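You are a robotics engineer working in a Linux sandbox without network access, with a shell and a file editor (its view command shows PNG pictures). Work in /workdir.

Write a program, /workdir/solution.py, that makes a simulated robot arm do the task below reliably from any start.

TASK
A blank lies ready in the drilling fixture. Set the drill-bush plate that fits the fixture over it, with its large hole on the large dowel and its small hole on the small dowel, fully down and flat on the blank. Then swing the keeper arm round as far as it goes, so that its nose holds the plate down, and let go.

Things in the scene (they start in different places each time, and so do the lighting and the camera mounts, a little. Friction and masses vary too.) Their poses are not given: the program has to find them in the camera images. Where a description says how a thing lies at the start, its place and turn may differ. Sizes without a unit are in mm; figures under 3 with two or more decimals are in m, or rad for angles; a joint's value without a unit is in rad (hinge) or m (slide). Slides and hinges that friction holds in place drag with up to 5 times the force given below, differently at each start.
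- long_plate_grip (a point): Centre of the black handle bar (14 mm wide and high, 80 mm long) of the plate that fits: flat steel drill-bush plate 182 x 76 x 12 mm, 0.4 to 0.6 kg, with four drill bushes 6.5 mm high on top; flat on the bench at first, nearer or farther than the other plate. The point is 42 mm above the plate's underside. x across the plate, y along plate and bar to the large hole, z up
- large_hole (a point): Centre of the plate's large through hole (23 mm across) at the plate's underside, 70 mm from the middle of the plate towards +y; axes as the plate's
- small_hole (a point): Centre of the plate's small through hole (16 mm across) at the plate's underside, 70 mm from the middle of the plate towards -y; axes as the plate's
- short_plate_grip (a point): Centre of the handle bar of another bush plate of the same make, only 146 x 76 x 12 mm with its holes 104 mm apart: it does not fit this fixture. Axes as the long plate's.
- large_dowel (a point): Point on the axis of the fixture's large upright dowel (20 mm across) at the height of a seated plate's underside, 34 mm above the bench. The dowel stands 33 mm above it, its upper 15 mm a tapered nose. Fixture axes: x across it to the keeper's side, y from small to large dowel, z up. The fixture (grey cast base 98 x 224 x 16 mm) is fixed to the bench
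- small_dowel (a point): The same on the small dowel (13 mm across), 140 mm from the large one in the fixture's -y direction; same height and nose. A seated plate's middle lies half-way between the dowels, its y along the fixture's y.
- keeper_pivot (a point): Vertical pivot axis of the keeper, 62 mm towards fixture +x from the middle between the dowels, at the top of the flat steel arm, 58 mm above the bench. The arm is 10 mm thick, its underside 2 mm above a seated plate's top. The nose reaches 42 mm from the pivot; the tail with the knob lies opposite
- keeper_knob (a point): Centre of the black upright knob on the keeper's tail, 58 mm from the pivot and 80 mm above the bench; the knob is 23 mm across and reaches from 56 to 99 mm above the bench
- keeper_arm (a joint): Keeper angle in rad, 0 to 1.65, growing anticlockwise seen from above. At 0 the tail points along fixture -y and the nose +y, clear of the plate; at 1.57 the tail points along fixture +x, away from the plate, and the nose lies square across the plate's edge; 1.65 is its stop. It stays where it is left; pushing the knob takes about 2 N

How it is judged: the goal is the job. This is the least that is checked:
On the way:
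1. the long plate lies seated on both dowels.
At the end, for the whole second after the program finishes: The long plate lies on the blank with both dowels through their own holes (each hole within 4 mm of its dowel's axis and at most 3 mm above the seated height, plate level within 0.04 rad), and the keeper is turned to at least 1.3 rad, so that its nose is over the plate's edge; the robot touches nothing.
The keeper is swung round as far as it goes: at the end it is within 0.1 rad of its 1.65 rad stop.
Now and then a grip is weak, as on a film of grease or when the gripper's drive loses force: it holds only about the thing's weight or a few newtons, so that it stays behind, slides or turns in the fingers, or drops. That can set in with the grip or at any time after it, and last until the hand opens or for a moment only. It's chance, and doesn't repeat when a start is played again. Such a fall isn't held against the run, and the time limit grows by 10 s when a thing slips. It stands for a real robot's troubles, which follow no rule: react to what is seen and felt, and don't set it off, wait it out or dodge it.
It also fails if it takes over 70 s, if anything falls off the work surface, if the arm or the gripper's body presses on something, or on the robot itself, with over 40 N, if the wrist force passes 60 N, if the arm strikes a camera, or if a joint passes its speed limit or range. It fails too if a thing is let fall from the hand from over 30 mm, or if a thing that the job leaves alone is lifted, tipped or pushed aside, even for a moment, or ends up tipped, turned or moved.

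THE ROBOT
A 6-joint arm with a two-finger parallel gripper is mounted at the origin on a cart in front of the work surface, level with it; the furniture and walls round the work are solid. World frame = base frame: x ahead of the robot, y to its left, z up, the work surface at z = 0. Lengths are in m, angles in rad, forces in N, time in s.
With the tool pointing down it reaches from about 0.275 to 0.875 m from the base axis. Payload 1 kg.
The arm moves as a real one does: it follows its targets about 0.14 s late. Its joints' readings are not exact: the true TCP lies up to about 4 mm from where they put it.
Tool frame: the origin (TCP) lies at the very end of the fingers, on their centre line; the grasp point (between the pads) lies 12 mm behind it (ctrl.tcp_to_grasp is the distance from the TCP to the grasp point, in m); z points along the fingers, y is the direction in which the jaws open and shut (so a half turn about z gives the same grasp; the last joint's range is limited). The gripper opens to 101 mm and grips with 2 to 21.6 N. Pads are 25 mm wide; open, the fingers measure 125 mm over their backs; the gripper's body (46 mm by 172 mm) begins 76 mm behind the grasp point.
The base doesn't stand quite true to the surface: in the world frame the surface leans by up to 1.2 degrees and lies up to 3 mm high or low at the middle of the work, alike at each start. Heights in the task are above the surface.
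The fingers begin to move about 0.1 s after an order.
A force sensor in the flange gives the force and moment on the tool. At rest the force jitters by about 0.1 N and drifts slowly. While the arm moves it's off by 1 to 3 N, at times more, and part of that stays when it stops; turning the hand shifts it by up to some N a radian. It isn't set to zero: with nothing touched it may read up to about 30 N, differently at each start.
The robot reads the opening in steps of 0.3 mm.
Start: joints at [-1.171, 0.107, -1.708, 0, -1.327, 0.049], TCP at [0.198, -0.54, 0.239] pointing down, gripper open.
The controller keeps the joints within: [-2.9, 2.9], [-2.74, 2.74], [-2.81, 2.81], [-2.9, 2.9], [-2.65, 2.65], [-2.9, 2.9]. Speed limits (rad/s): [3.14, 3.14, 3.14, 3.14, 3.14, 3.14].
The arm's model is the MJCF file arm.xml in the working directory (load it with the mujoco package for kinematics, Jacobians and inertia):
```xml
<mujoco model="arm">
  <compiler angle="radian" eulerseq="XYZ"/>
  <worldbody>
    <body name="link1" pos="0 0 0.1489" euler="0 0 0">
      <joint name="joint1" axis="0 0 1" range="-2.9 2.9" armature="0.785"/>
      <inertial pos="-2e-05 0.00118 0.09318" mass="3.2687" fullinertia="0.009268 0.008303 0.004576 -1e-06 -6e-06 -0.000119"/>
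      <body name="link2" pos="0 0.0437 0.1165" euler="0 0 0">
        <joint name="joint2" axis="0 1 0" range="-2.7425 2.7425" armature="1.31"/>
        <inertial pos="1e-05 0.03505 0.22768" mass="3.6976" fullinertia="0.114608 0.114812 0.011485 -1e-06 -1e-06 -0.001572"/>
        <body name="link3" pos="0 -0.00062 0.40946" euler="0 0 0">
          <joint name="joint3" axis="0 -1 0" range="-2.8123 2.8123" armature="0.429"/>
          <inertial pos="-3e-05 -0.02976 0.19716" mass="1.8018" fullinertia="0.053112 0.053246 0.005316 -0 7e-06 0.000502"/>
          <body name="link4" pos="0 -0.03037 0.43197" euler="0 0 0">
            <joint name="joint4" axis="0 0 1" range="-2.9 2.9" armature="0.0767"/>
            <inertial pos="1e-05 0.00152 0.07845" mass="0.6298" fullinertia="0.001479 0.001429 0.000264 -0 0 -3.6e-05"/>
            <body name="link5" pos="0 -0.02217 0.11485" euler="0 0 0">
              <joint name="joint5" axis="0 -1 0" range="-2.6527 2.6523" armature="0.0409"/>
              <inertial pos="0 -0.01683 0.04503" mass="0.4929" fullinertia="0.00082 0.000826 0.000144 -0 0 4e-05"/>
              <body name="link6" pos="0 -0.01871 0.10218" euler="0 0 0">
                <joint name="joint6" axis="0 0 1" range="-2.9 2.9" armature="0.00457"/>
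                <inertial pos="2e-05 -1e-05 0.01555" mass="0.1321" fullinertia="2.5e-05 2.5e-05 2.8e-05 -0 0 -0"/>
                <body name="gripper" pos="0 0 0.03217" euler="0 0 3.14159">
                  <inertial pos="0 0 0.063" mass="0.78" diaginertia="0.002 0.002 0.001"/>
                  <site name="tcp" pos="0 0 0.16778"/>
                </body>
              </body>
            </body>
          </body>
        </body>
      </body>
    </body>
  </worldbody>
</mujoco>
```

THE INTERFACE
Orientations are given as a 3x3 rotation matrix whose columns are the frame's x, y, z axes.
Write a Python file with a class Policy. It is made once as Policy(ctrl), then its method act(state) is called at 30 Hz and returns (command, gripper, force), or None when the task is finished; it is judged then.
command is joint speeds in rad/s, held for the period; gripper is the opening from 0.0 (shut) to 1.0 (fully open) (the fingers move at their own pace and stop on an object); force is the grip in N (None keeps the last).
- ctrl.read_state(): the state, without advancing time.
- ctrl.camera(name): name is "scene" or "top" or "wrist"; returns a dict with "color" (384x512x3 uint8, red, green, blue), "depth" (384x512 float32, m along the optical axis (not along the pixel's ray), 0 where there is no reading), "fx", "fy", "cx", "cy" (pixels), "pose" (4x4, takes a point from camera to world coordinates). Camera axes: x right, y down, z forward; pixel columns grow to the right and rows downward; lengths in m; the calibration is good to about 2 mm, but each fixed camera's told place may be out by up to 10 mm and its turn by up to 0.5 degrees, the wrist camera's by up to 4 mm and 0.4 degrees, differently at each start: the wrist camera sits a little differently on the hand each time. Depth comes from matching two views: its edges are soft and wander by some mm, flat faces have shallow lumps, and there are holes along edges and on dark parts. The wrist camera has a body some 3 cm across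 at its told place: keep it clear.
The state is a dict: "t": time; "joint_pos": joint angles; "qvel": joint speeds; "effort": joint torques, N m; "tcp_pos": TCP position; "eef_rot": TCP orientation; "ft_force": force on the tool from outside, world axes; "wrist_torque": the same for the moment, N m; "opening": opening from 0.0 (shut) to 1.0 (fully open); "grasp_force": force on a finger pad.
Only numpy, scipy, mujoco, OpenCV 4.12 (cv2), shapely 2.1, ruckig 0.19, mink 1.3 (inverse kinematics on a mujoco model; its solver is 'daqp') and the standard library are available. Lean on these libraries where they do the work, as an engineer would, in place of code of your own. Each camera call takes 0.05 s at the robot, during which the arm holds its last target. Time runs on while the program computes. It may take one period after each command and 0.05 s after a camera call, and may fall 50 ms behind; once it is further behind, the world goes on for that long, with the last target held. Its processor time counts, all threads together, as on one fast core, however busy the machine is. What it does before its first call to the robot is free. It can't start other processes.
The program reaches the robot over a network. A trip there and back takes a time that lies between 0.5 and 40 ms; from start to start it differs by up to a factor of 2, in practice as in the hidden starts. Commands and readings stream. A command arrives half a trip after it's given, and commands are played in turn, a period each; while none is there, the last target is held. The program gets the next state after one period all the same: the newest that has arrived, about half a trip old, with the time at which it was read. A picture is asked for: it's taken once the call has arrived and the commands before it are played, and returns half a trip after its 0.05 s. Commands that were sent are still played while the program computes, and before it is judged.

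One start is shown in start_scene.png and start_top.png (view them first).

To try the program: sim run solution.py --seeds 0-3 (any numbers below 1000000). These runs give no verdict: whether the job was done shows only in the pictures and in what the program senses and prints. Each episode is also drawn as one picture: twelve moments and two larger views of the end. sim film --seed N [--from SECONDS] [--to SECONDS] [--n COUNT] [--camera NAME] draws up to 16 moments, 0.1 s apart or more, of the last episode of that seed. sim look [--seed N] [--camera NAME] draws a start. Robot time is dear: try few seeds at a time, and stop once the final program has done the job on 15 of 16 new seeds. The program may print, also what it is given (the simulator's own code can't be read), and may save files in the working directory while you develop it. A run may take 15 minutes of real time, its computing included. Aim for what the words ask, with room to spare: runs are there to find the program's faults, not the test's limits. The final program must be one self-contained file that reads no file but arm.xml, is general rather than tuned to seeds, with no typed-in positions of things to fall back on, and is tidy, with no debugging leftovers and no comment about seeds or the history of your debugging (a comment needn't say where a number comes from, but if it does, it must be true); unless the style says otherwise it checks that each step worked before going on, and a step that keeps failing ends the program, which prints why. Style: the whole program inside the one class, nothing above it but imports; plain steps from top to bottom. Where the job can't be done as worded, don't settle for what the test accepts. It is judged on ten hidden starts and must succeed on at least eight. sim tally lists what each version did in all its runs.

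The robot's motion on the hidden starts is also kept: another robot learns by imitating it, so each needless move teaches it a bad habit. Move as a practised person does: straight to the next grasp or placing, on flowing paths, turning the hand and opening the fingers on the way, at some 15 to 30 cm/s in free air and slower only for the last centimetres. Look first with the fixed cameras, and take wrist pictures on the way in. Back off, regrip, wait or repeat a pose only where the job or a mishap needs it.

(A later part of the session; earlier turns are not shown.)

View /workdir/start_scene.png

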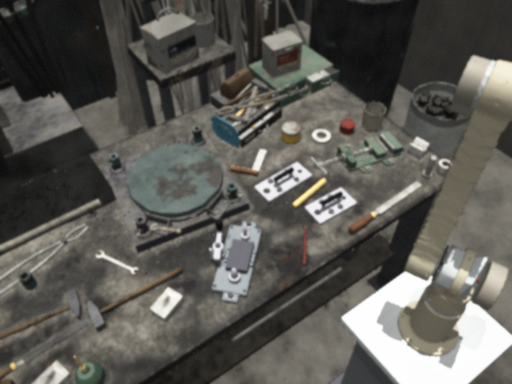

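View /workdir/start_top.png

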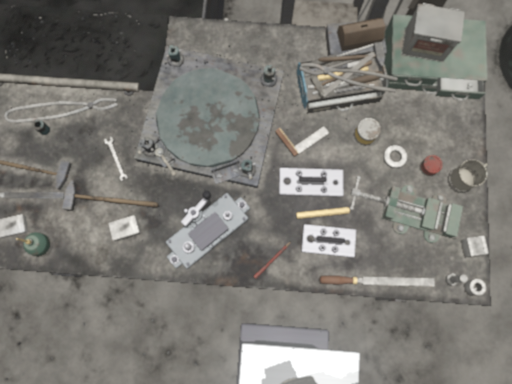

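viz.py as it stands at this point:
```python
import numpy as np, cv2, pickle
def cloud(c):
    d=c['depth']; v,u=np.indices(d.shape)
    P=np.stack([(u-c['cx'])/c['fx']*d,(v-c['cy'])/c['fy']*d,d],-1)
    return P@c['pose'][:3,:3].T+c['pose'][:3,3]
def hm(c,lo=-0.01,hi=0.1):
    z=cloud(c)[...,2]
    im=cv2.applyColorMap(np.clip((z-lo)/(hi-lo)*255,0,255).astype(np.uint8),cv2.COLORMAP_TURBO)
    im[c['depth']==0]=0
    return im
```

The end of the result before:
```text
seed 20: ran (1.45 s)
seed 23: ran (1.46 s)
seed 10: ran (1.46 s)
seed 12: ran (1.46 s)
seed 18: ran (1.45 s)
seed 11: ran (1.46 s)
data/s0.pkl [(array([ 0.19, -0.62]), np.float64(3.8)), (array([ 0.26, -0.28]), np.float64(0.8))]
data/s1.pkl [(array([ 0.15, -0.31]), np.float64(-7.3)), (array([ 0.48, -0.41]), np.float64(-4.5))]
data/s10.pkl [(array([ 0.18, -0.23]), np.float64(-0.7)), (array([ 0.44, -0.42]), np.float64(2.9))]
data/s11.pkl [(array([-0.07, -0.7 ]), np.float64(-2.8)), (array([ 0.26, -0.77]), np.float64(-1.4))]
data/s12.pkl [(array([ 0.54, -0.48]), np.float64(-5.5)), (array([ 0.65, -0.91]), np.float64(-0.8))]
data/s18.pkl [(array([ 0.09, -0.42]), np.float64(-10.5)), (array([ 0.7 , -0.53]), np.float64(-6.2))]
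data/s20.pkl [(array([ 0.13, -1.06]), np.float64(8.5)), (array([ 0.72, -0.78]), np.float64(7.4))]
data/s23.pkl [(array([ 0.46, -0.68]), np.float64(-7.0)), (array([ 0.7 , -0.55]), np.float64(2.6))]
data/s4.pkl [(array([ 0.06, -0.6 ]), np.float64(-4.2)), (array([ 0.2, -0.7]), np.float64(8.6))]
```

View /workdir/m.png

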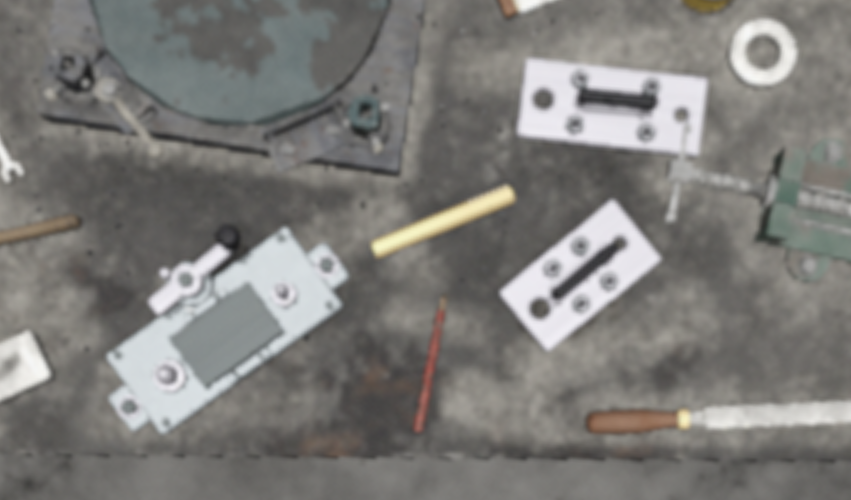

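```bash
cd /workdir; cat > ex1.py <<'E'
import numpy as np, pickle, mujoco, mink
from scipy.spatial.transform import Rotation as Ro
class Policy:
    def __init__(s, ctrl):
        s.c=ctrl; s.m=mujoco.MjModel.from_xml_path('arm.xml'); s.cfg=mink.Configuration(s.m)
        s.task=mink.FrameTask('tcp','site',1.,.3); s.g=s.run(); s.log=[]; s.pics=[]; s.op=1.
    def act(s, st):
        s.st=st
        return next(s.g,None)
    def go(s,goal,T,pics=(),wait=.5):
        a=s.p.copy(); goal=np.array(goal); n=int(T*30)
        for i in range(1,n+1+int(wait*30)):
            u=min(1,i/n); s.p=a+(goal-a)*u*u*(3-2*u)
            R=Ro.from_euler('z',s.p[3]).as_matrix()@np.diag([1,-1,-1.])
            s.task.set_target(mink.SE3.from_rotation_and_translation(mink.SO3.from_matrix(R),s.p[:3]))
            q=s.cfg.q
            for _ in range(2): s.cfg.integrate_inplace(mink.solve_ik(s.cfg,[s.task],1/30,'daqp',1e-6),1/30)
            s.log.append((s.st,s.cfg.q,s.p.copy()))
            yield (s.cfg.q-q)*30,s.op,20
            if any(i==int(f*n) for f in pics): s.pic()
        s.pic()
    def pic(s):
        a=s.st; c=s.c.camera('wrist'); c['st']=a; c['st2']=s.c.read_state(); s.pics.append(c)
    def run(s):
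        s.cfg.update(s.st['joint_pos']); R=s.st['eef_rot']; s.p=np.r_[s.st['tcp_pos'],np.arctan2(R[1,0],R[0,0])]
        r=np.radians; s.op=.5
        yield from s.go([.644,-.062,.12,r(83.4-180)],2.5,(.6,.8))
        yield from s.go([.644,-.062,.07,r(83.4-180)],.5)
        yield from s.go([.644,-.062,.14,r(83.4-180)],.5,wait=0)
        s.op=.14
        F=np.array([.415,.325]); a=r(124.7); y=np.array([np.cos(a),np.sin(a)]); x=np.array([y[1],-y[0]])
        yield from s.go([*(F-.085*x-.04*y),.14,a-np.pi],1.8,(.7,.85))
        yield from s.go([*(F),.11,a-np.pi],.7)
        yield from s.go([*(F+.07*y),.11,a-np.pi],.7)
        yield from s.go([*(F+.06*x),.12,a-np.pi/2],1.2)
        pickle.dump((s.log,s.pics),open('data/ex1.pkl','wb'))
E
sim run ex1.py --seeds 4; python -c "
from viz import *
log,pics=pickle.load(open('data/ex1.pkl','rb'))
np.set_printoptions(precision=1,suppress=True,linewidth=200)
for st,q,p in log[::5]: print(round(st['t'],3),(st['joint_pos']-q)*1e3,(st['tcp_pos']-p[:3])*1e3,st['ft_force'],round(st['opening'],3))
for c in pics: print(c['st']['t'],c['st2']['t'],[k for k in c], [((c['pose'][:3,3]-c[k]['tcp_pos'])@c[k]['eef_rot']*1e3) for k in ('st','st2')])
im=[c['color'][...,::-1] for c in pics]+[pics[0]['color']*0]
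cv2.imwrite('m.png',np.vstack([np.hstack(im[i:i+4]) for i in range(0,12,4)]))
im=[hm(c) for c in pics]+[pics[0]['color']*0]
cv2.imwrite('m2.png',np.vstack([np.hstack(im[i:i+4]) for i in range(0,12,4)]))
"
```

View /workdir/m.png

View /workdir/m2.png

```text
seed 4: ran (12.77 s)
  peaks (forces smoothed over 0.04 s; joint_speed as a share of its limit): {'wrist_N': 2.49, 'joint_speed': 0.67}
seed 4 drawn, picture: /workdir/pics/film_10_4.png
1 run
0.0 [ -1.9   7.5   8.4   2.6 -10.7  -2.7] [-0.2 -0.3  0.1] [-11.7  -1.   -3.5] 1.001
0.167 [-18.4  11.5  17.1  -0.5  -8.4 -24.6] [-8.1 -8.   2.5] [-11.9  -1.   -3.5] 0.953
0.333 [-41.2  15.3  32.6  -2.   -9.6 -56.8] [-17.3 -19.1   8.7] [-12.3  -1.7  -3.8] 0.729
0.5 [-63.1  19.6  41.9  -2.  -13.1 -88.1] [-25.2 -27.7  11.4] [-11.8  -1.2  -3.5] 0.523
0.667 [ -83.9   18.5   44.3   -1.9  -16.  -116.4] [-31.6 -35.   13.4] [-11.7  -1.4  -3.2] 0.502
0.833 [-102.    10.2   38.7   -1.8  -18.2 -140.2] [-36.6 -40.7  15. ] [-11.4  -1.   -3.5] 0.499
1.0 [-115.2   -4.7   26.1   -1.8  -20.  -157.6] [-39.9 -44.8  16.1] [-11.9  -1.1  -4.4] 0.499
1.167 [-121.5  -24.1    8.4   -1.7  -21.1 -166.5] [-41.8 -47.2  16.7] [-12.4  -0.4  -3.6] 0.499
1.333 [-119.6  -45.1  -11.4   -1.7  -20.9 -165.6] [-42.  -47.9  17.7] [-11.2  -0.7  -3. ] 0.499
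1.5 [-110.5  -61.2  -33.1   -1.6  -18.9 -155.8] [-42.2 -46.1  15.9] [-11.2  -0.7  -5.4] 0.499
1.717 [ -92.2  -69.   -46.5   -4.   -13.6 -130.3] [-38.1 -42.5  14.9] [-12.8  -2.7  -3.6] 0.499
1.883 [ -79.2  -73.6  -56.6   -2.2   -8.4 -117.1] [-35.3 -39.3  14.1] [-11.1  -0.6  -3.5] 0.499
2.05 [-60.9 -68.7 -57.8  -1.9  -3.4 -94.1] [-29.8 -32.8  12.4] [-11.9   0.3  -3.2] 0.499
2.267 [-41.1 -53.9 -47.9  -3.    0.2 -63.4] [-21.6 -24.3   9.8] [-12.2  -1.4  -3.9] 0.499
2.433 [-24.5 -38.7 -34.5  -2.    2.5 -41.2] [-13.7 -15.2   7.5] [-11.5  -0.2  -3.8] 0.499
2.6 [ -6.1 -17.  -11.9  -1.7   1.4 -12.8] [-3.8 -4.2  5.1] [-12.1   0.5  -3.8] 0.499
2.767 [-0.4 -9.8 -1.6 -2.3  0.1 -1.3] [ 0.6 -0.9  5.6] [-12.4   0.2  -3.7] 0.499
2.933 [-0.4 -9.8 -0.5 -2.5  0.1 -0. ] [ 1.2 -1.   6.2] [-12.2   0.4  -3.6] 0.499
3.1 [ -0.4 -10.4   0.   -2.5  -1.    0. ] [ 1.2 -1.   6.9] [-12.    0.1  -3.7] 0.499
3.317 [ -0.1 -26.6  11.9  -2.7 -25.6   0. ] [ 2.6 -0.9 23.2] [-11.8   0.1  -2.7] 0.499
3.483 [  0.1 -35.   15.3  -2.7 -36.6   0. ] [ 3.4 -0.8 30.2] [-11.3   0.7  -3.3] 0.499
3.65 [  0.  -17.7   3.1  -2.5 -15.6   0. ] [ 0.4 -0.7 13. ] [-12.    0.6  -5.1] 0.499
3.817 [ 0.  -8.8 -0.6 -2.6 -1.5  0. ] [ 0.9 -0.7  5.5] [-12.1   0.4  -3.7] 0.499
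3.983 [ 0.2 -9.2 -0.3 -2.6  0.1  0. ] [ 1.7 -0.7  5.9] [-12.    0.1  -3.7] 0.499
4.15 [ 0.2 -8.7  0.  -2.8  2.2  0. ] [ 2.4 -0.7  5.8] [-11.8  -0.1  -3.4] 0.499
4.375 [  0.1  16.5 -13.5  -2.5  36.2   0. ] [  0.5  -0.6 -17.1] [-11.6   0.1  -4.6] 0.499
4.542 [  0.1  23.7 -22.4  -2.5  52.6   0. ] [  0.4  -0.6 -26.3] [-11.9   0.7  -5.3] 0.499
4.708 [-0.3  0.5 -6.4 -2.8 23.   0.3] [ 3.6 -1.1 -3.4] [-11.4   0.1  -3.3] 0.499
4.925 [-14.5  11.7  26.6  -2.9  -3.5   8.1] [ 10.3 -10.6   6.1] [-11.3  -0.2  -3.7] 0.451
5.092 [-33.4  37.2  56.9  -2.9 -10.3  16.3] [ 20.2 -22.1   5.6] [-11.4   0.5  -3.9] 0.23
5.258 [-51.3  53.8  76.2  -2.8 -12.5  19.8] [ 28.7 -30.8   6.2] [-10.7  -1.2  -3.7] 0.143
5.425 [-68.7  62.1  83.8  -2.8 -10.8  17.5] [ 34.8 -36.8   6.7] [-11.9  -0.8  -4.1] 0.14
5.592 [-84.4  62.2  80.8  -2.7  -6.7  10.3] [ 38.2 -40.    7.1] [-10.7  -0.   -3.5] 0.14
5.758 [-96.1  54.4  69.8  -2.6  -2.3   0.2] [ 39.  -40.5   7.4] [-10.7  -1.   -3.1] 0.14
5.925 [-100.5   40.3   53.6   -2.5    0.8   -9.8] [ 37.1 -38.1   7.5] [-11.8  -2.   -4.3] 0.14
6.142 [-81.   16.1  29.5  -2.9   2.6 -14. ] [ 28.3 -28.3   7.5] [-10.1  -2.2  -4.6] 0.14
6.308 [-75.8   6.2  19.9  -2.6   2.3 -15.7] [ 25.5 -25.2   7.3] [-11.1  -2.3  -4.1] 0.14
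6.525 [-42.1  -7.3   7.7  -2.    1.2 -10.1] [ 14.5 -13.3   7.2] [-10.8  -0.9  -3.9] 0.14
6.692 [ -9.1 -13.2   1.4  -1.6   0.5  -3. ] [ 4.5 -2.2  6.6] [-11.2  -1.1  -3.9] 0.14
6.858 [ -0.5 -12.5  -0.2  -2.4   0.2  -0.4] [1.7 0.2 5.5] [-10.9  -1.5  -3.6] 0.14
7.025 [ -0.4 -10.5  -0.4  -2.6   0.3  -0.1] [1.5 0.  4.5] [-11.   -1.6  -3.7] 0.14
7.242 [ -2.5 -16.1  -4.6  -2.6  -2.   -2.1] [ 0.3 -2.1  4.9] [-10.7  -1.5  -3.6] 0.14
7.408 [-16.7 -64.4 -38.9  -2.8 -18.1 -16.1] [ -9.5 -17.9  10. ] [-11.5  -2.2  -3.9] 0.14
7.575 [-23.1 -91.  -60.7  -2.8 -21.8 -22.8] [-14.2 -26.8  13.8] [-11.5  -1.9  -3.1] 0.14
7.742 [-18.4 -78.2 -56.8  -2.7 -14.6 -18.6] [-12.5 -23.8  12.1] [-10.9  -1.7  -3.6] 0.14
7.908 [ -6.  -30.  -21.1  -2.6  -3.1  -6.6] [-3.7 -8.3  5.6] [-10.9  -0.3  -3.8] 0.14
8.075 [-0.3 -8.3 -2.6 -2.7 -0.4 -0.7] [ 0.4 -0.8  3.2] [-11.2  -1.6  -4.1] 0.14
8.242 [-0.1 -8.6 -0.4 -2.8  0.3 -0. ] [1.4 0.2 4.4] [-10.8  -1.2  -3.9] 0.14
8.408 [-0.9 -9.5 -0.4 -2.8  0.2 -0.9] [ 1.8 -0.1  4.9] [-11.2  -1.3  -3.8] 0.14
8.625 [-23.6 -11.8  -2.7  -3.2   0.4 -22.3] [  8.7 -10.    5. ] [-10.7  -2.1  -4. ] 0.14
8.792 [-41.5 -16.1  -5.9  -2.9   1.  -40.6] [ 14.6 -17.5   5.8] [-10.7  -1.7  -3.6] 0.14
8.958 [-39.3 -17.4  -8.2  -2.3   1.5 -39.9] [ 13.8 -16.7   5.4] [-10.2  -1.3  -3.6] 0.14
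9.125 [-17.5 -13.7  -4.5  -2.    1.1 -19.4] [ 7.  -7.   5.2] [-11.2  -1.6  -3.2] 0.14
9.292 [-0.9 -9.8 -0.5 -2.1  0.5 -2.3] [1.7 0.3 5.1] [-11.1  -1.5  -3.7] 0.14
9.458 [-0.3 -9.5 -0.3 -2.4  0.3 -0.1] [1.6 0.5 5. ] [-11.2  -1.9  -3.6] 0.14
9.625 [-0.3 -9.5 -0.2 -2.5  0.3  0.1] [1.6 0.6 5.1] [-11.   -1.7  -3.4] 0.14
9.85 [  7.7 -14.2  -6.4  -2.4   1.7  83.2] [-3.   1.9  4.6] [-11.2  -2.1  -3.7] 0.14
10.017 [ 20.4 -21.8 -16.6  -2.3   4.2 214.7] [-10.4   4.1   3.9] [-11.6  -1.9  -3.9] 0.14
10.183 [ 27.8 -27.3 -24.3  -2.4   6.3 305.2] [-15.1   5.4   3.3] [-11.2  -1.2  -3.5] 0.14
10.35 [ 29.9 -30.  -28.4  -2.5   7.6 342.5] [-17.    5.8   3. ] [-10.1  -1.5  -4.8] 0.14
10.517 [ 27.3 -29.4 -28.2  -2.6   7.8 325.8] [-16.    5.4   3. ] [-9.6 -1.8 -4.8] 0.14
10.683 [ 20.7 -25.  -22.9  -2.7   6.6 255.6] [-12.1   4.3   3.3] [-9.2 -1.9 -3.3] 0.14
10.85 [ 10.6 -16.6 -11.9  -2.8   3.9 132.3] [-5.5  2.4  3.9] [-8.1 -0.9 -3.9] 0.14
11.017 [ 1.8 -8.9 -1.6 -2.9  1.2 20.9] [0.5 0.8 4.5] [-7.7 -1.1 -3.5] 0.14
11.183 [ 0.9 -8.4 -0.4 -2.7  0.4  2.1] [1.  0.6 4.8] [-7.9 -1.3 -3.6] 0.14
11.35 [ 0.6 -8.3 -0.3 -2.7  0.3  0.2] [1.1 0.5 4.8] [-8.2 -1.2 -3.9] 0.14
1.5 1.55 ['color', 'depth', 'fx', 'fy', 'cx', 'cy', 'pose', 'st', 'st2'] [array([  75.2,   -4.2, -147.5]), array([  88.2,    8.9, -150.7])]
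2.05 2.1 ['color', 'depth', 'fx', 'fy', 'cx', 'cy', 'pose', 'st', 'st2'] [array([  75.2,   -4.2, -147.5]), array([  86.3,    4.3, -150.2])]
3.1 3.15 ['color', 'depth', 'fx', 'fy', 'cx', 'cy', 'pose', 'st', 'st2'] [array([  75.2,   -4.2, -147.5]), array([  75.3,   -4.2, -147.4])]
4.15 4.2083 ['color', 'depth', 'fx', 'fy', 'cx', 'cy', 'pose', 'st', 'st2'] [array([  75.2,   -4.2, -147.5]), array([  75.2,   -4.5, -147.8])]
4.7083 4.7583 ['color', 'depth', 'fx', 'fy', 'cx', 'cy', 'pose', 'st', 'st2'] [array([  75.2,   -4.2, -147.5]), array([  75.2,   -4.1, -140.9])]
5.9917 6.0417 ['color', 'depth', 'fx', 'fy', 'cx', 'cy', 'pose', 'st', 'st2'] [array([  75.2,   -4.2, -147.5]), array([  90.3,   -7.4, -147.4])]
6.3083 6.3583 ['color', 'depth', 'fx', 'fy', 'cx', 'cy', 'pose', 'st', 'st2'] [array([  75.2,   -4.2, -147.5]), array([  86.9,   -5.2, -147.5])]
7.1583 7.2083 ['color', 'depth', 'fx', 'fy', 'cx', 'cy', 'pose', 'st', 'st2'] [array([  75.2,   -4.2, -147.5]), array([  75.2,   -4.3, -147.6])]
8.4083 8.4583 ['color', 'depth', 'fx', 'fy', 'cx', 'cy', 'pose', 'st', 'st2'] [array([  75.2,   -4.2, -147.5]), array([  75.2,   -4.2, -147.4])]
9.6583 9.7167 ['color', 'depth', 'fx', 'fy', 'cx', 'cy', 'pose', 'st', 'st2'] [array([  75.2,   -4.2, -147.5]), array([  75.2,   -4.2, -147.5])]
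11.4167 11.4667 ['color', 'depth', 'fx', 'fy', 'cx', 'cy', 'pose', 'st', 'st2'] [array([  75.2,   -4.2, -147.5]), array([  75.2,   -4.3, -147.4])]
```

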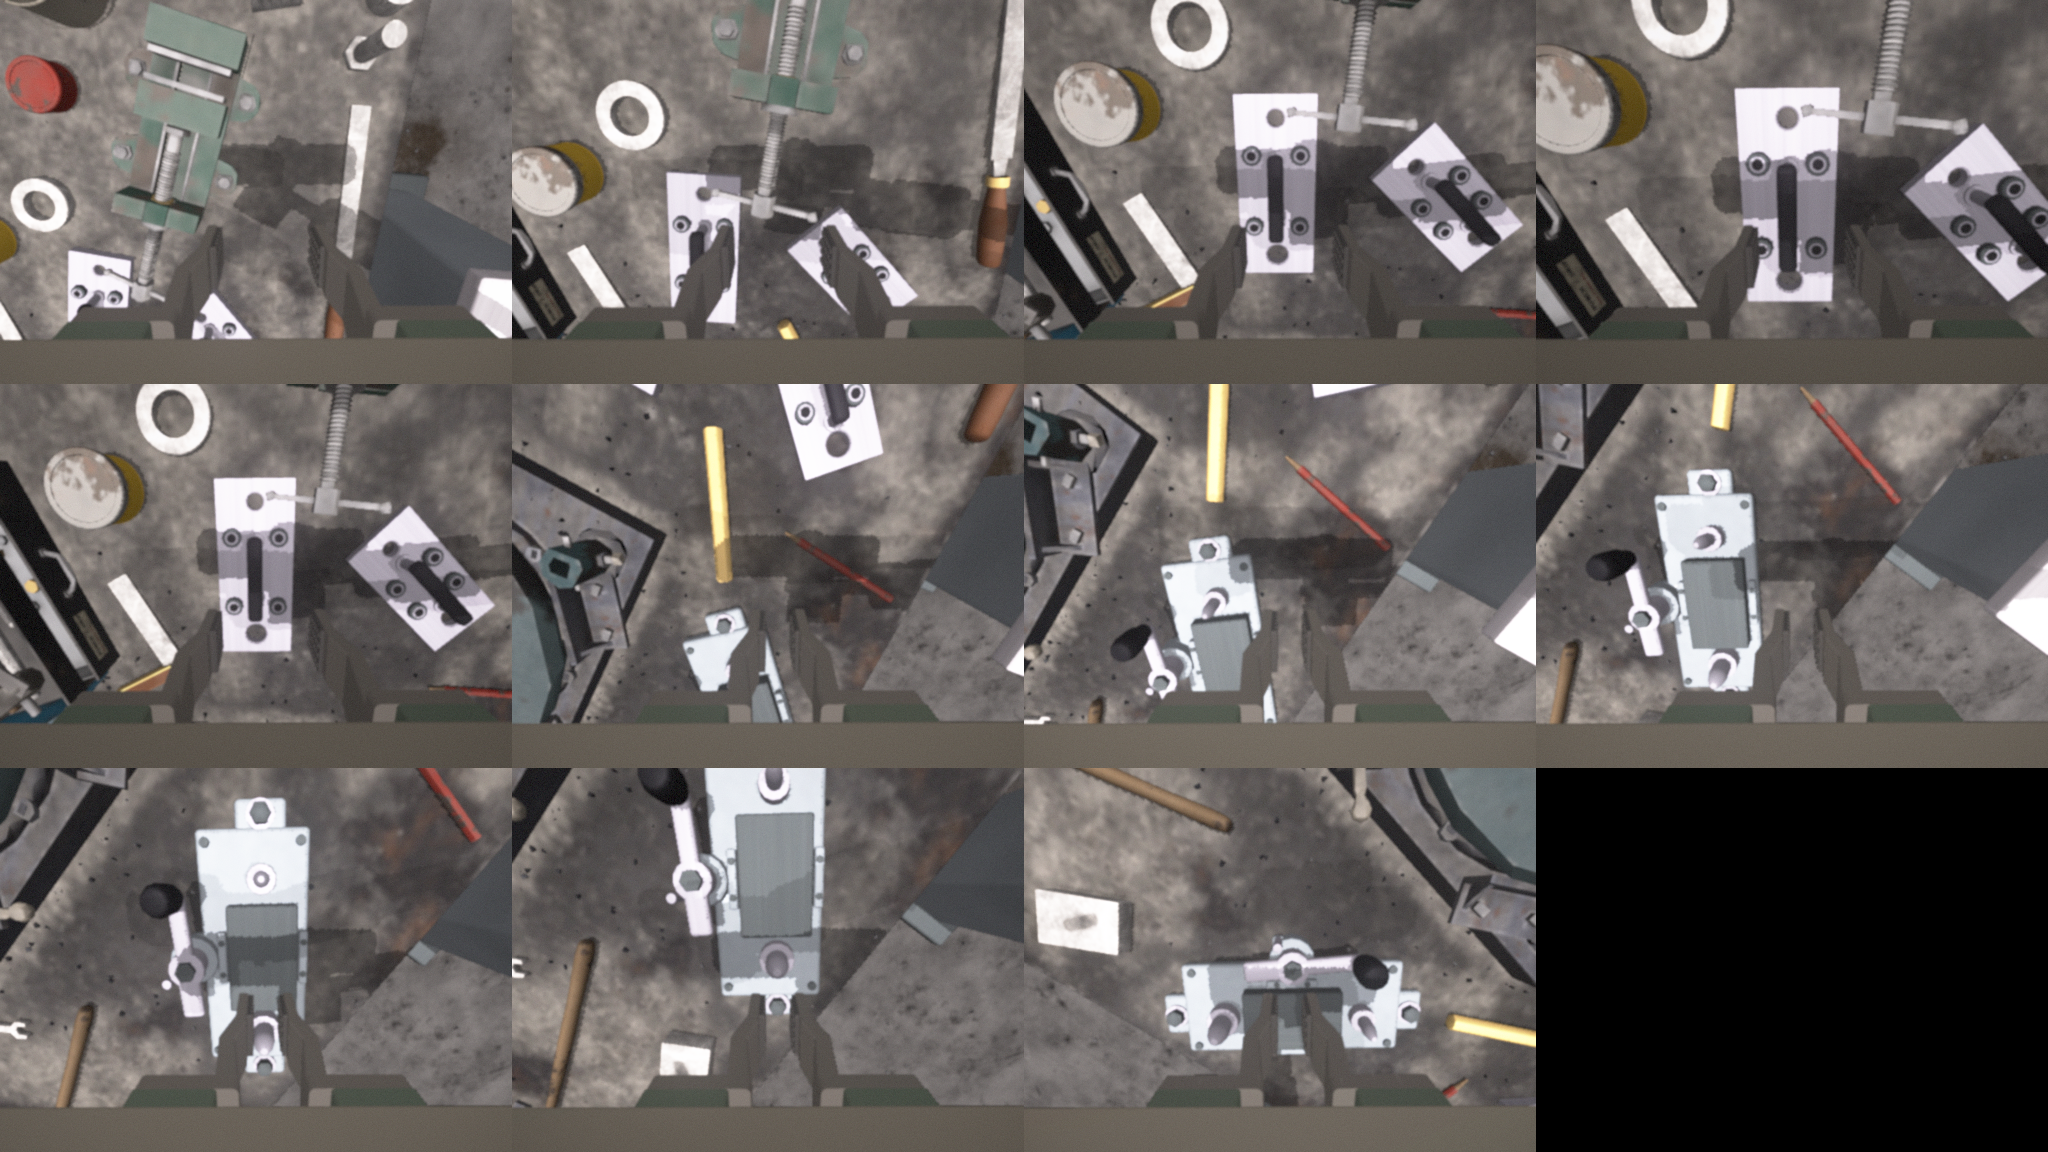

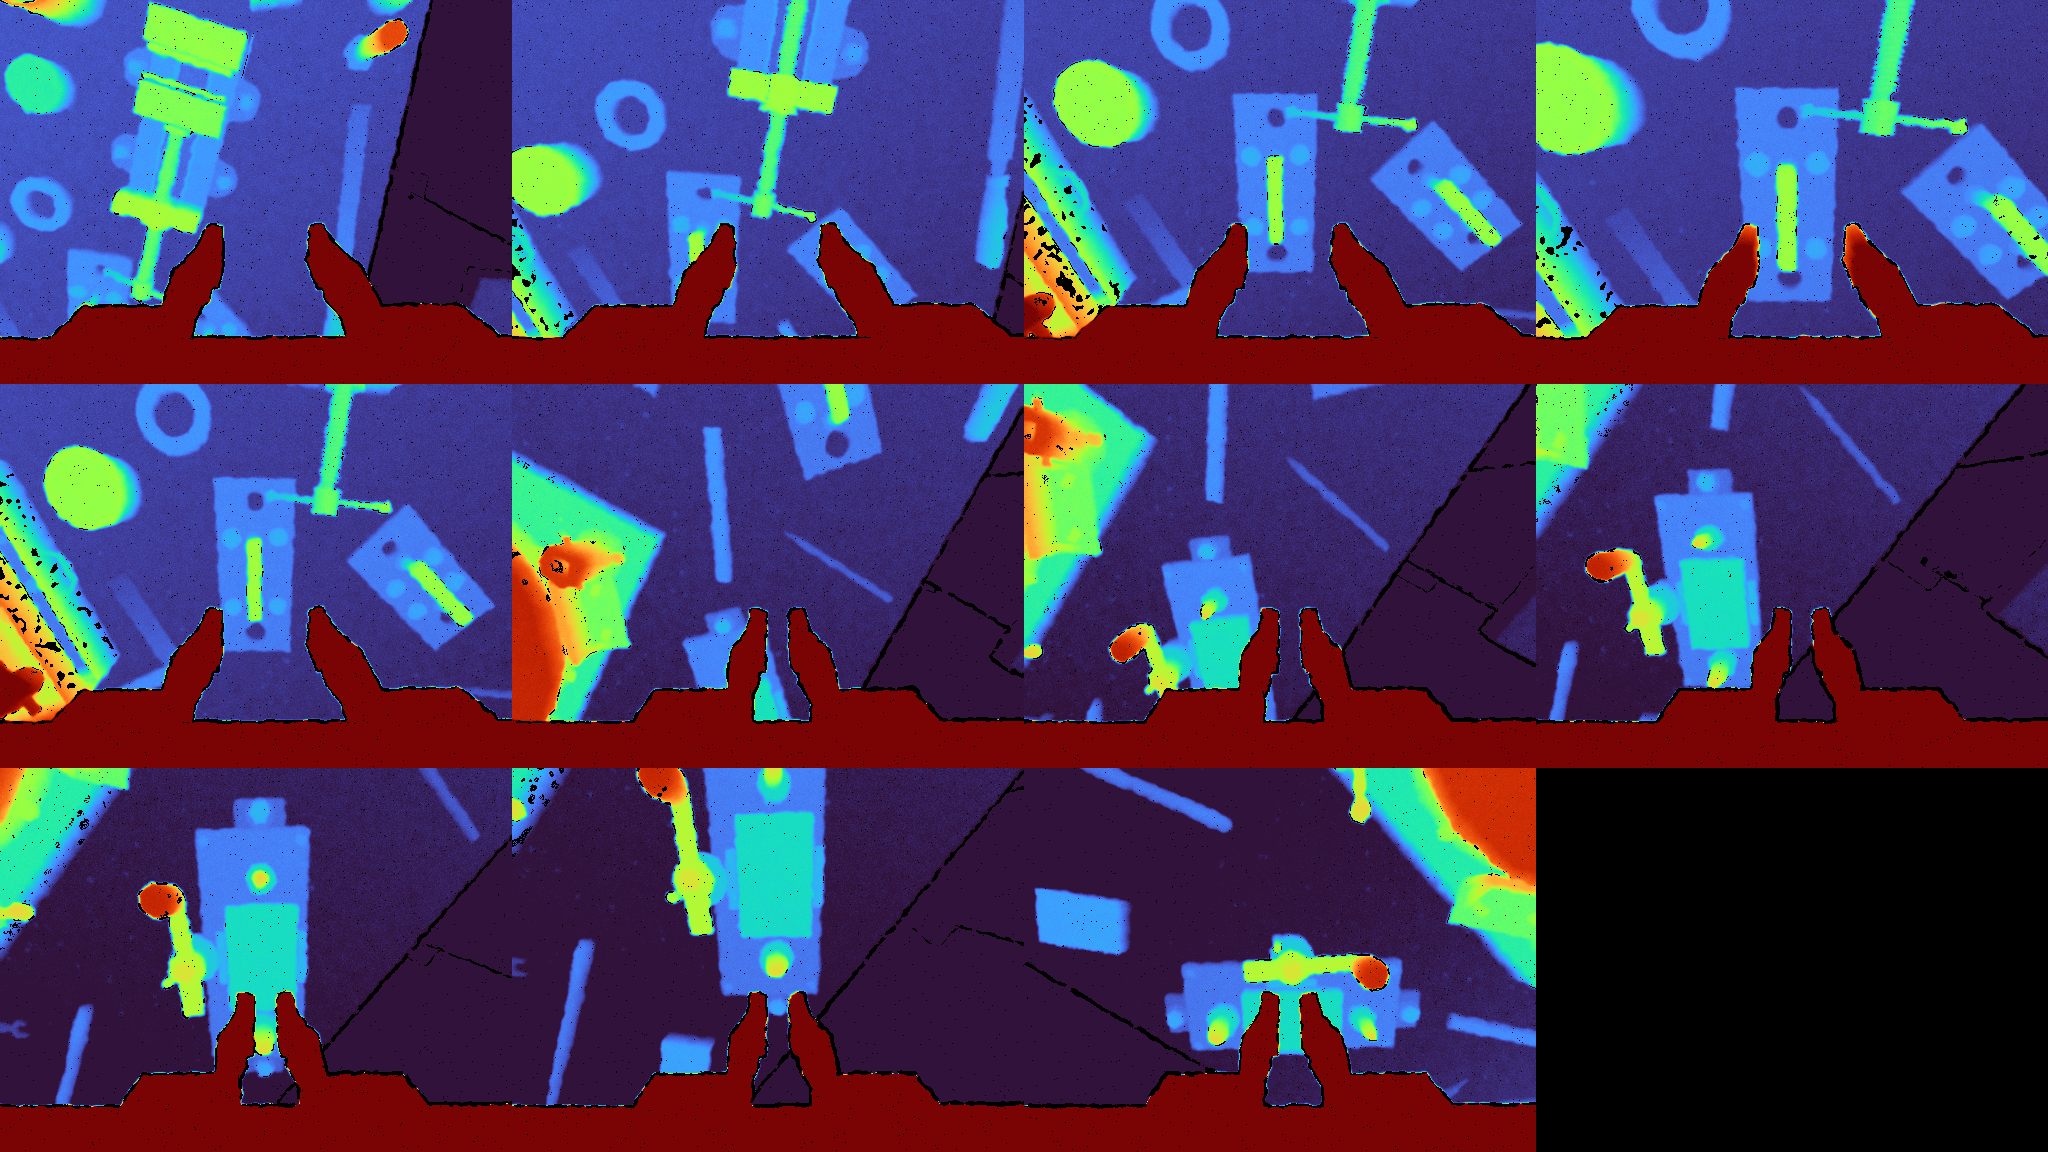

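```bash
cd /workdir; cat > meas.py <<'E'
from viz import *
from scipy.spatial.transform import Rotation as Ro
log,pics=pickle.load(open('data/ex1.pkl','rb'))
def plane(c):
    P=cloud(c)[::4,::4].reshape(-1,3)
    P=P[(c['depth'][::4,::4].ravel()>0)&(abs(P[:,2])<.03)]
    A=np.c_[P[:,:2],np.ones(len(P))]; k=np.array([0,0,np.median(P[:,2])])
    for t in (.01,.006,.004,.003,.002):
        m=abs(A@k-P[:,2])<t; k=np.linalg.lstsq(A[m],P[m,2],rcond=None)[0]
    return k,np.std((A@k-P[:,2])[m])
for c in pics:
    k,s=plane(c); print(np.degrees(k[:2]).round(2),round(k@[.5,.15,1]*1e3,1),round(s*1e3,2))
def ortho(c,F,a,h,res=.0004):
    k,_=plane(c)
    y=np.array([np.cos(a),np.sin(a)]); x=np.array([y[1],-y[0]])
    X,Y=np.meshgrid(np.arange(-.07,.1,res),np.arange(.16,-.16,-res))
    W=F+X[...,None]*x+Y[...,None]*y
    P=np.dstack([W,W@k[:2]+k[2]+h]); Q=(P-c['pose'][:3,3])@c['pose'][:3,:3]
    m=((Q[...,0]/Q[...,2]*c['fx']+c['cx']).astype('f4'),(Q[...,1]/Q[...,2]*c['fy']+c['cy']).astype('f4'))
    im=cv2.remap(c['color'][...,::-1].copy(),*m,cv2.INTER_CUBIC)
    Z=cloud(c); Z=Z[...,2]-Z[...,:2]@k[:2]-k[2]; Z=cv2.remap(Z.astype('f4'),*m,cv2.INTER_NEAREST)
    print('centre h',np.median(Z[330:400,150:210]).round(4),'base',np.median(Z[630:650,100:250]).round(4))
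    return im
F=np.array([.415,.325]);a=np.radians(124.7)
cv2.imwrite('m.png',np.vstack([np.hstack([ortho(pics[i],F,a,h) for i in (7,8,9,10)]) for h in (.016,.034)]))
E
python meas.py
```

View /workdir/m.png

```text
[ 0.31 -0.4 ] -4.6 0.76
[ 0.27 -0.44] -5.9 0.73
[ 0.26 -0.47] -6.8 0.73
[ 0.27 -0.44] -6.9 0.7
[ 0.28 -0.46] -6.7 0.74
[ 0.18 -0.46] -6.5 0.75
[ 0.15 -0.49] -6.6 0.75
[ 0.14 -0.51] -6.8 0.75
[ 0.13 -0.53] -7.5 0.72
[ 0.13 -0.55] -7.7 0.71
[-0.07 -0.62] -7.5 0.73
centre h 0.0338 base 0.0159
centre h 0.0339 base 0.0161
centre h 0.0338 base 0.0
centre h 0.1577 base 0.0167
centre h 0.0338 base 0.016
centre h 0.034 base 0.016
centre h 0.0338 base 0.0
centre h 0.1623 base 0.0158
```

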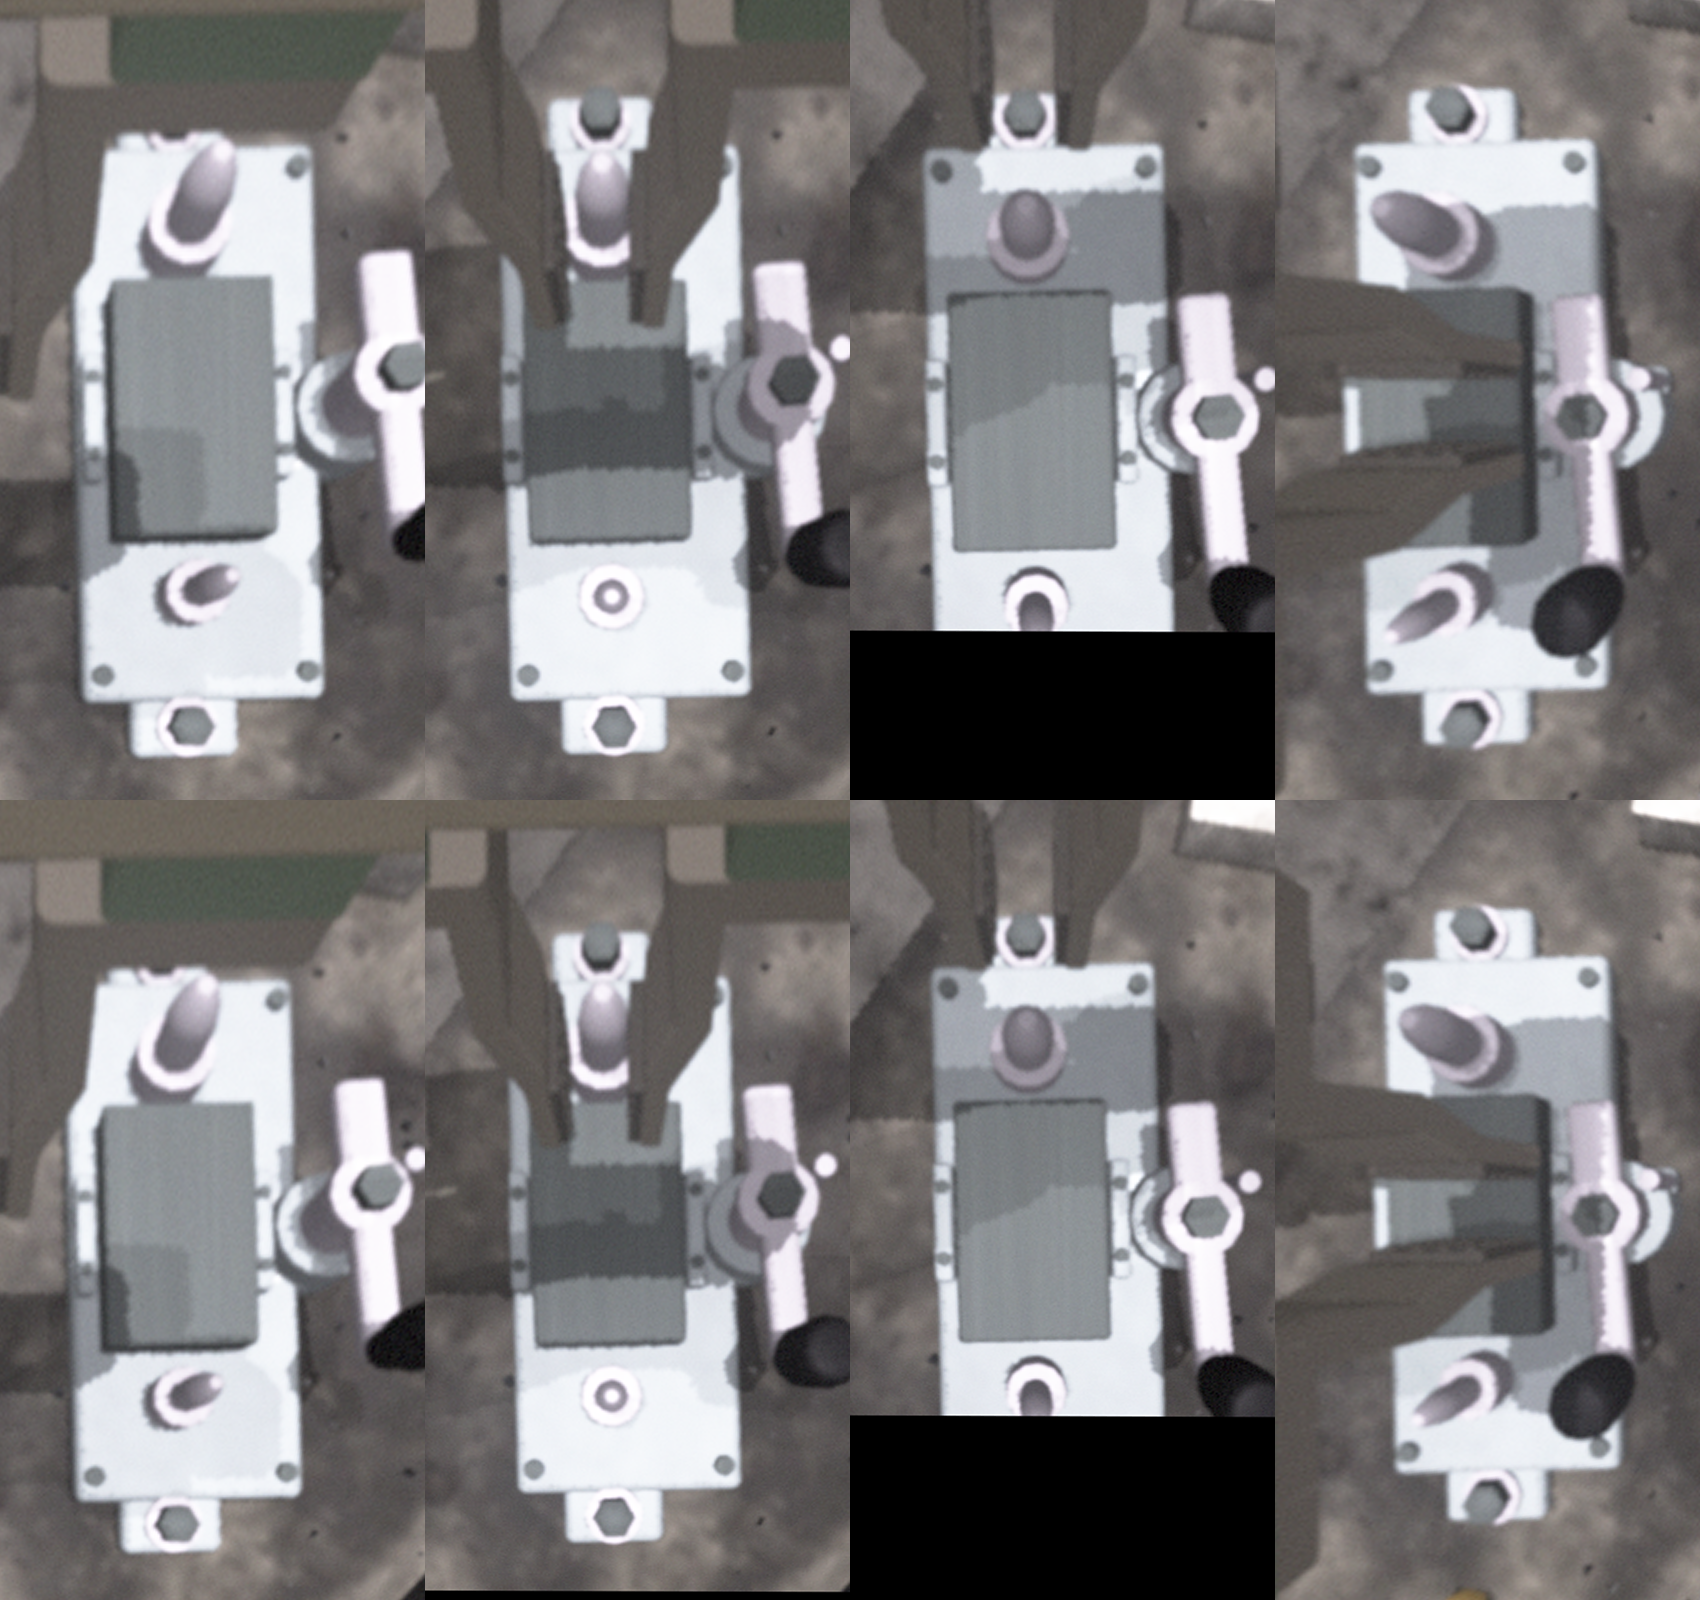

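```bash
cd /workdir; cat > meas2.py <<'E'
exec(open('meas.py').read().split('for c in pics')[0])
from scipy.ndimage import gaussian_filter1d
def orth(c,F,a,h,xs,ys):
    k,_=plane(c)
    y=np.array([np.cos(a),np.sin(a)]); x=np.array([y[1],-y[0]])
    X,Y=np.meshgrid(xs,ys)
    W=F+X[...,None]*x+Y[...,None]*y
    P=np.dstack([W,W@k[:2]+k[2]+h]); Q=(P-c['pose'][:3,3])@c['pose'][:3,:3]
    m=((Q[...,0]/Q[...,2]*c['fx']+c['cx']).astype('f4'),(Q[...,1]/Q[...,2]*c['fy']+c['cy']).astype('f4'))
    return cv2.remap(c['color'].astype('f4').mean(2),*m,cv2.INTER_CUBIC)
def edge(c,F,a,h,axis,at,span):
    s=at/1e3+np.arange(-.009,.009,.0001); t=np.linspace(*span,20)/1e3
    I=orth(c,F,a,h,s,t) if axis==0 else orth(c,F,a,h,t,s).T
    return round(np.median(s[abs(gaussian_filter1d(I,5,axis=1,order=1)).argmax(1)])*1e3,1)
F=np.array([.644,-.062]);a=np.radians(83.4)
for i in (1,2,3,4): print('plate',i,[edge(pics[i],F,a,.012,*e) for e in ((0,-38,(-30,0)),(0,38,(-30,0)),(1,-91,(-20,20)),(1,91,(-20,20)))])
F=np.array([.415,.325]);a=np.radians(124.7)
F=F+.003*np.array([np.sin(a),-np.cos(a)])-.008*np.array([np.cos(a),np.sin(a)]); a+=.02
for i in (6,7,8,9,10):
  print('base',i,[edge(pics[i],F,a,.016,*e) for e in ((0,-49,(-100,-60)),(0,49,(-100,-80)),(0,49,(70,100)),(1,-110,(25,40)),(1,110,(25,40)))],'lug',[edge(pics[i],F,a,.012,*e) for e in ((0,-20,(-130,-118)),(0,20,(-130,-118)),(1,-134,(-15,15)))],
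  'blank',[edge(pics[i],F,a,.034,*e) for e in ((0,-30,(-40,40)),(0,30,(-40,40)),(1,-48,(-20,20)),(1,48,(-20,20)))])
xs=np.arange(-.06,.09,.0002); ys=np.arange(.14,-.14,-.0002)
o=[]
for i,h in((8,.067),(9,.034),(10,.034)):
    im=cv2.cvtColor(orth(pics[i],F,a,h,xs,ys).clip(0,255).astype('u1'),cv2.COLOR_GRAY2BGR)
    for x,y,r in((0,70,10),(0,-70,6.5),(62,0,3),(62,-58,11.5)): cv2.circle(im,(int((x+60)*5),int((140-y)*5)),int(r*5),(0,0,255))
    o.append(im)
cv2.imwrite('m.png',np.hstack(o))
E
python meas2.py
```

View /workdir/m.png

```text
plate 1 [np.float64(-35.2), np.float64(29.8), np.float64(-94.4), np.float64(87.7)]
plate 2 [np.float64(-35.6), np.float64(34.5), np.float64(-94.1), np.float64(88.0)]
plate 3 [np.float64(-39.2), np.float64(35.4), np.float64(-94.2), np.float64(87.6)]
plate 4 [np.float64(-37.9), np.float64(38.6), np.float64(-94.1), np.float64(88.2)]
base 6 [np.float64(-42.0), np.float64(54.2), np.float64(48.2), np.float64(-112.7), np.float64(109.8)] lug [np.float64(-22.0), np.float64(20.6), np.float64(-135.3)] blank [np.float64(-34.0), np.float64(32.1), np.float64(-56.0), np.float64(54.9)]
base 7 [np.float64(-41.9), np.float64(54.0), np.float64(53.5), np.float64(-111.6), np.float64(108.8)] lug [np.float64(-22.3), np.float64(20.4), np.float64(-134.4)] blank [np.float64(-34.4), np.float64(29.6), np.float64(-52.7), np.float64(51.1)]
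base 8 [np.float64(-41.1), np.float64(54.8), np.float64(54.2), np.float64(-110.9), np.float64(108.7)] lug [np.float64(-21.0), np.float64(20.9), np.float64(-134.1)] blank [np.float64(-31.6), np.float64(31.0), np.float64(-50.6), np.float64(52.6)]
base 9 [np.float64(-41.2), np.float64(40.0), np.float64(54.1), np.float64(-119.0), np.float64(109.4)] lug [np.float64(-29.0), np.float64(11.0), np.float64(-143.0)] blank [np.float64(-31.8), np.float64(31.7), np.float64(-48.5), np.float64(48.6)]
base 10 [np.float64(-44.8), np.float64(52.5), np.float64(56.9), np.float64(-108.2), np.float64(111.3)] lug [np.float64(-18.3), np.float64(24.1), np.float64(-131.6)] blank [np.float64(-33.2), np.float64(37.8), np.float64(-46.9), np.float64(50.1)]
```

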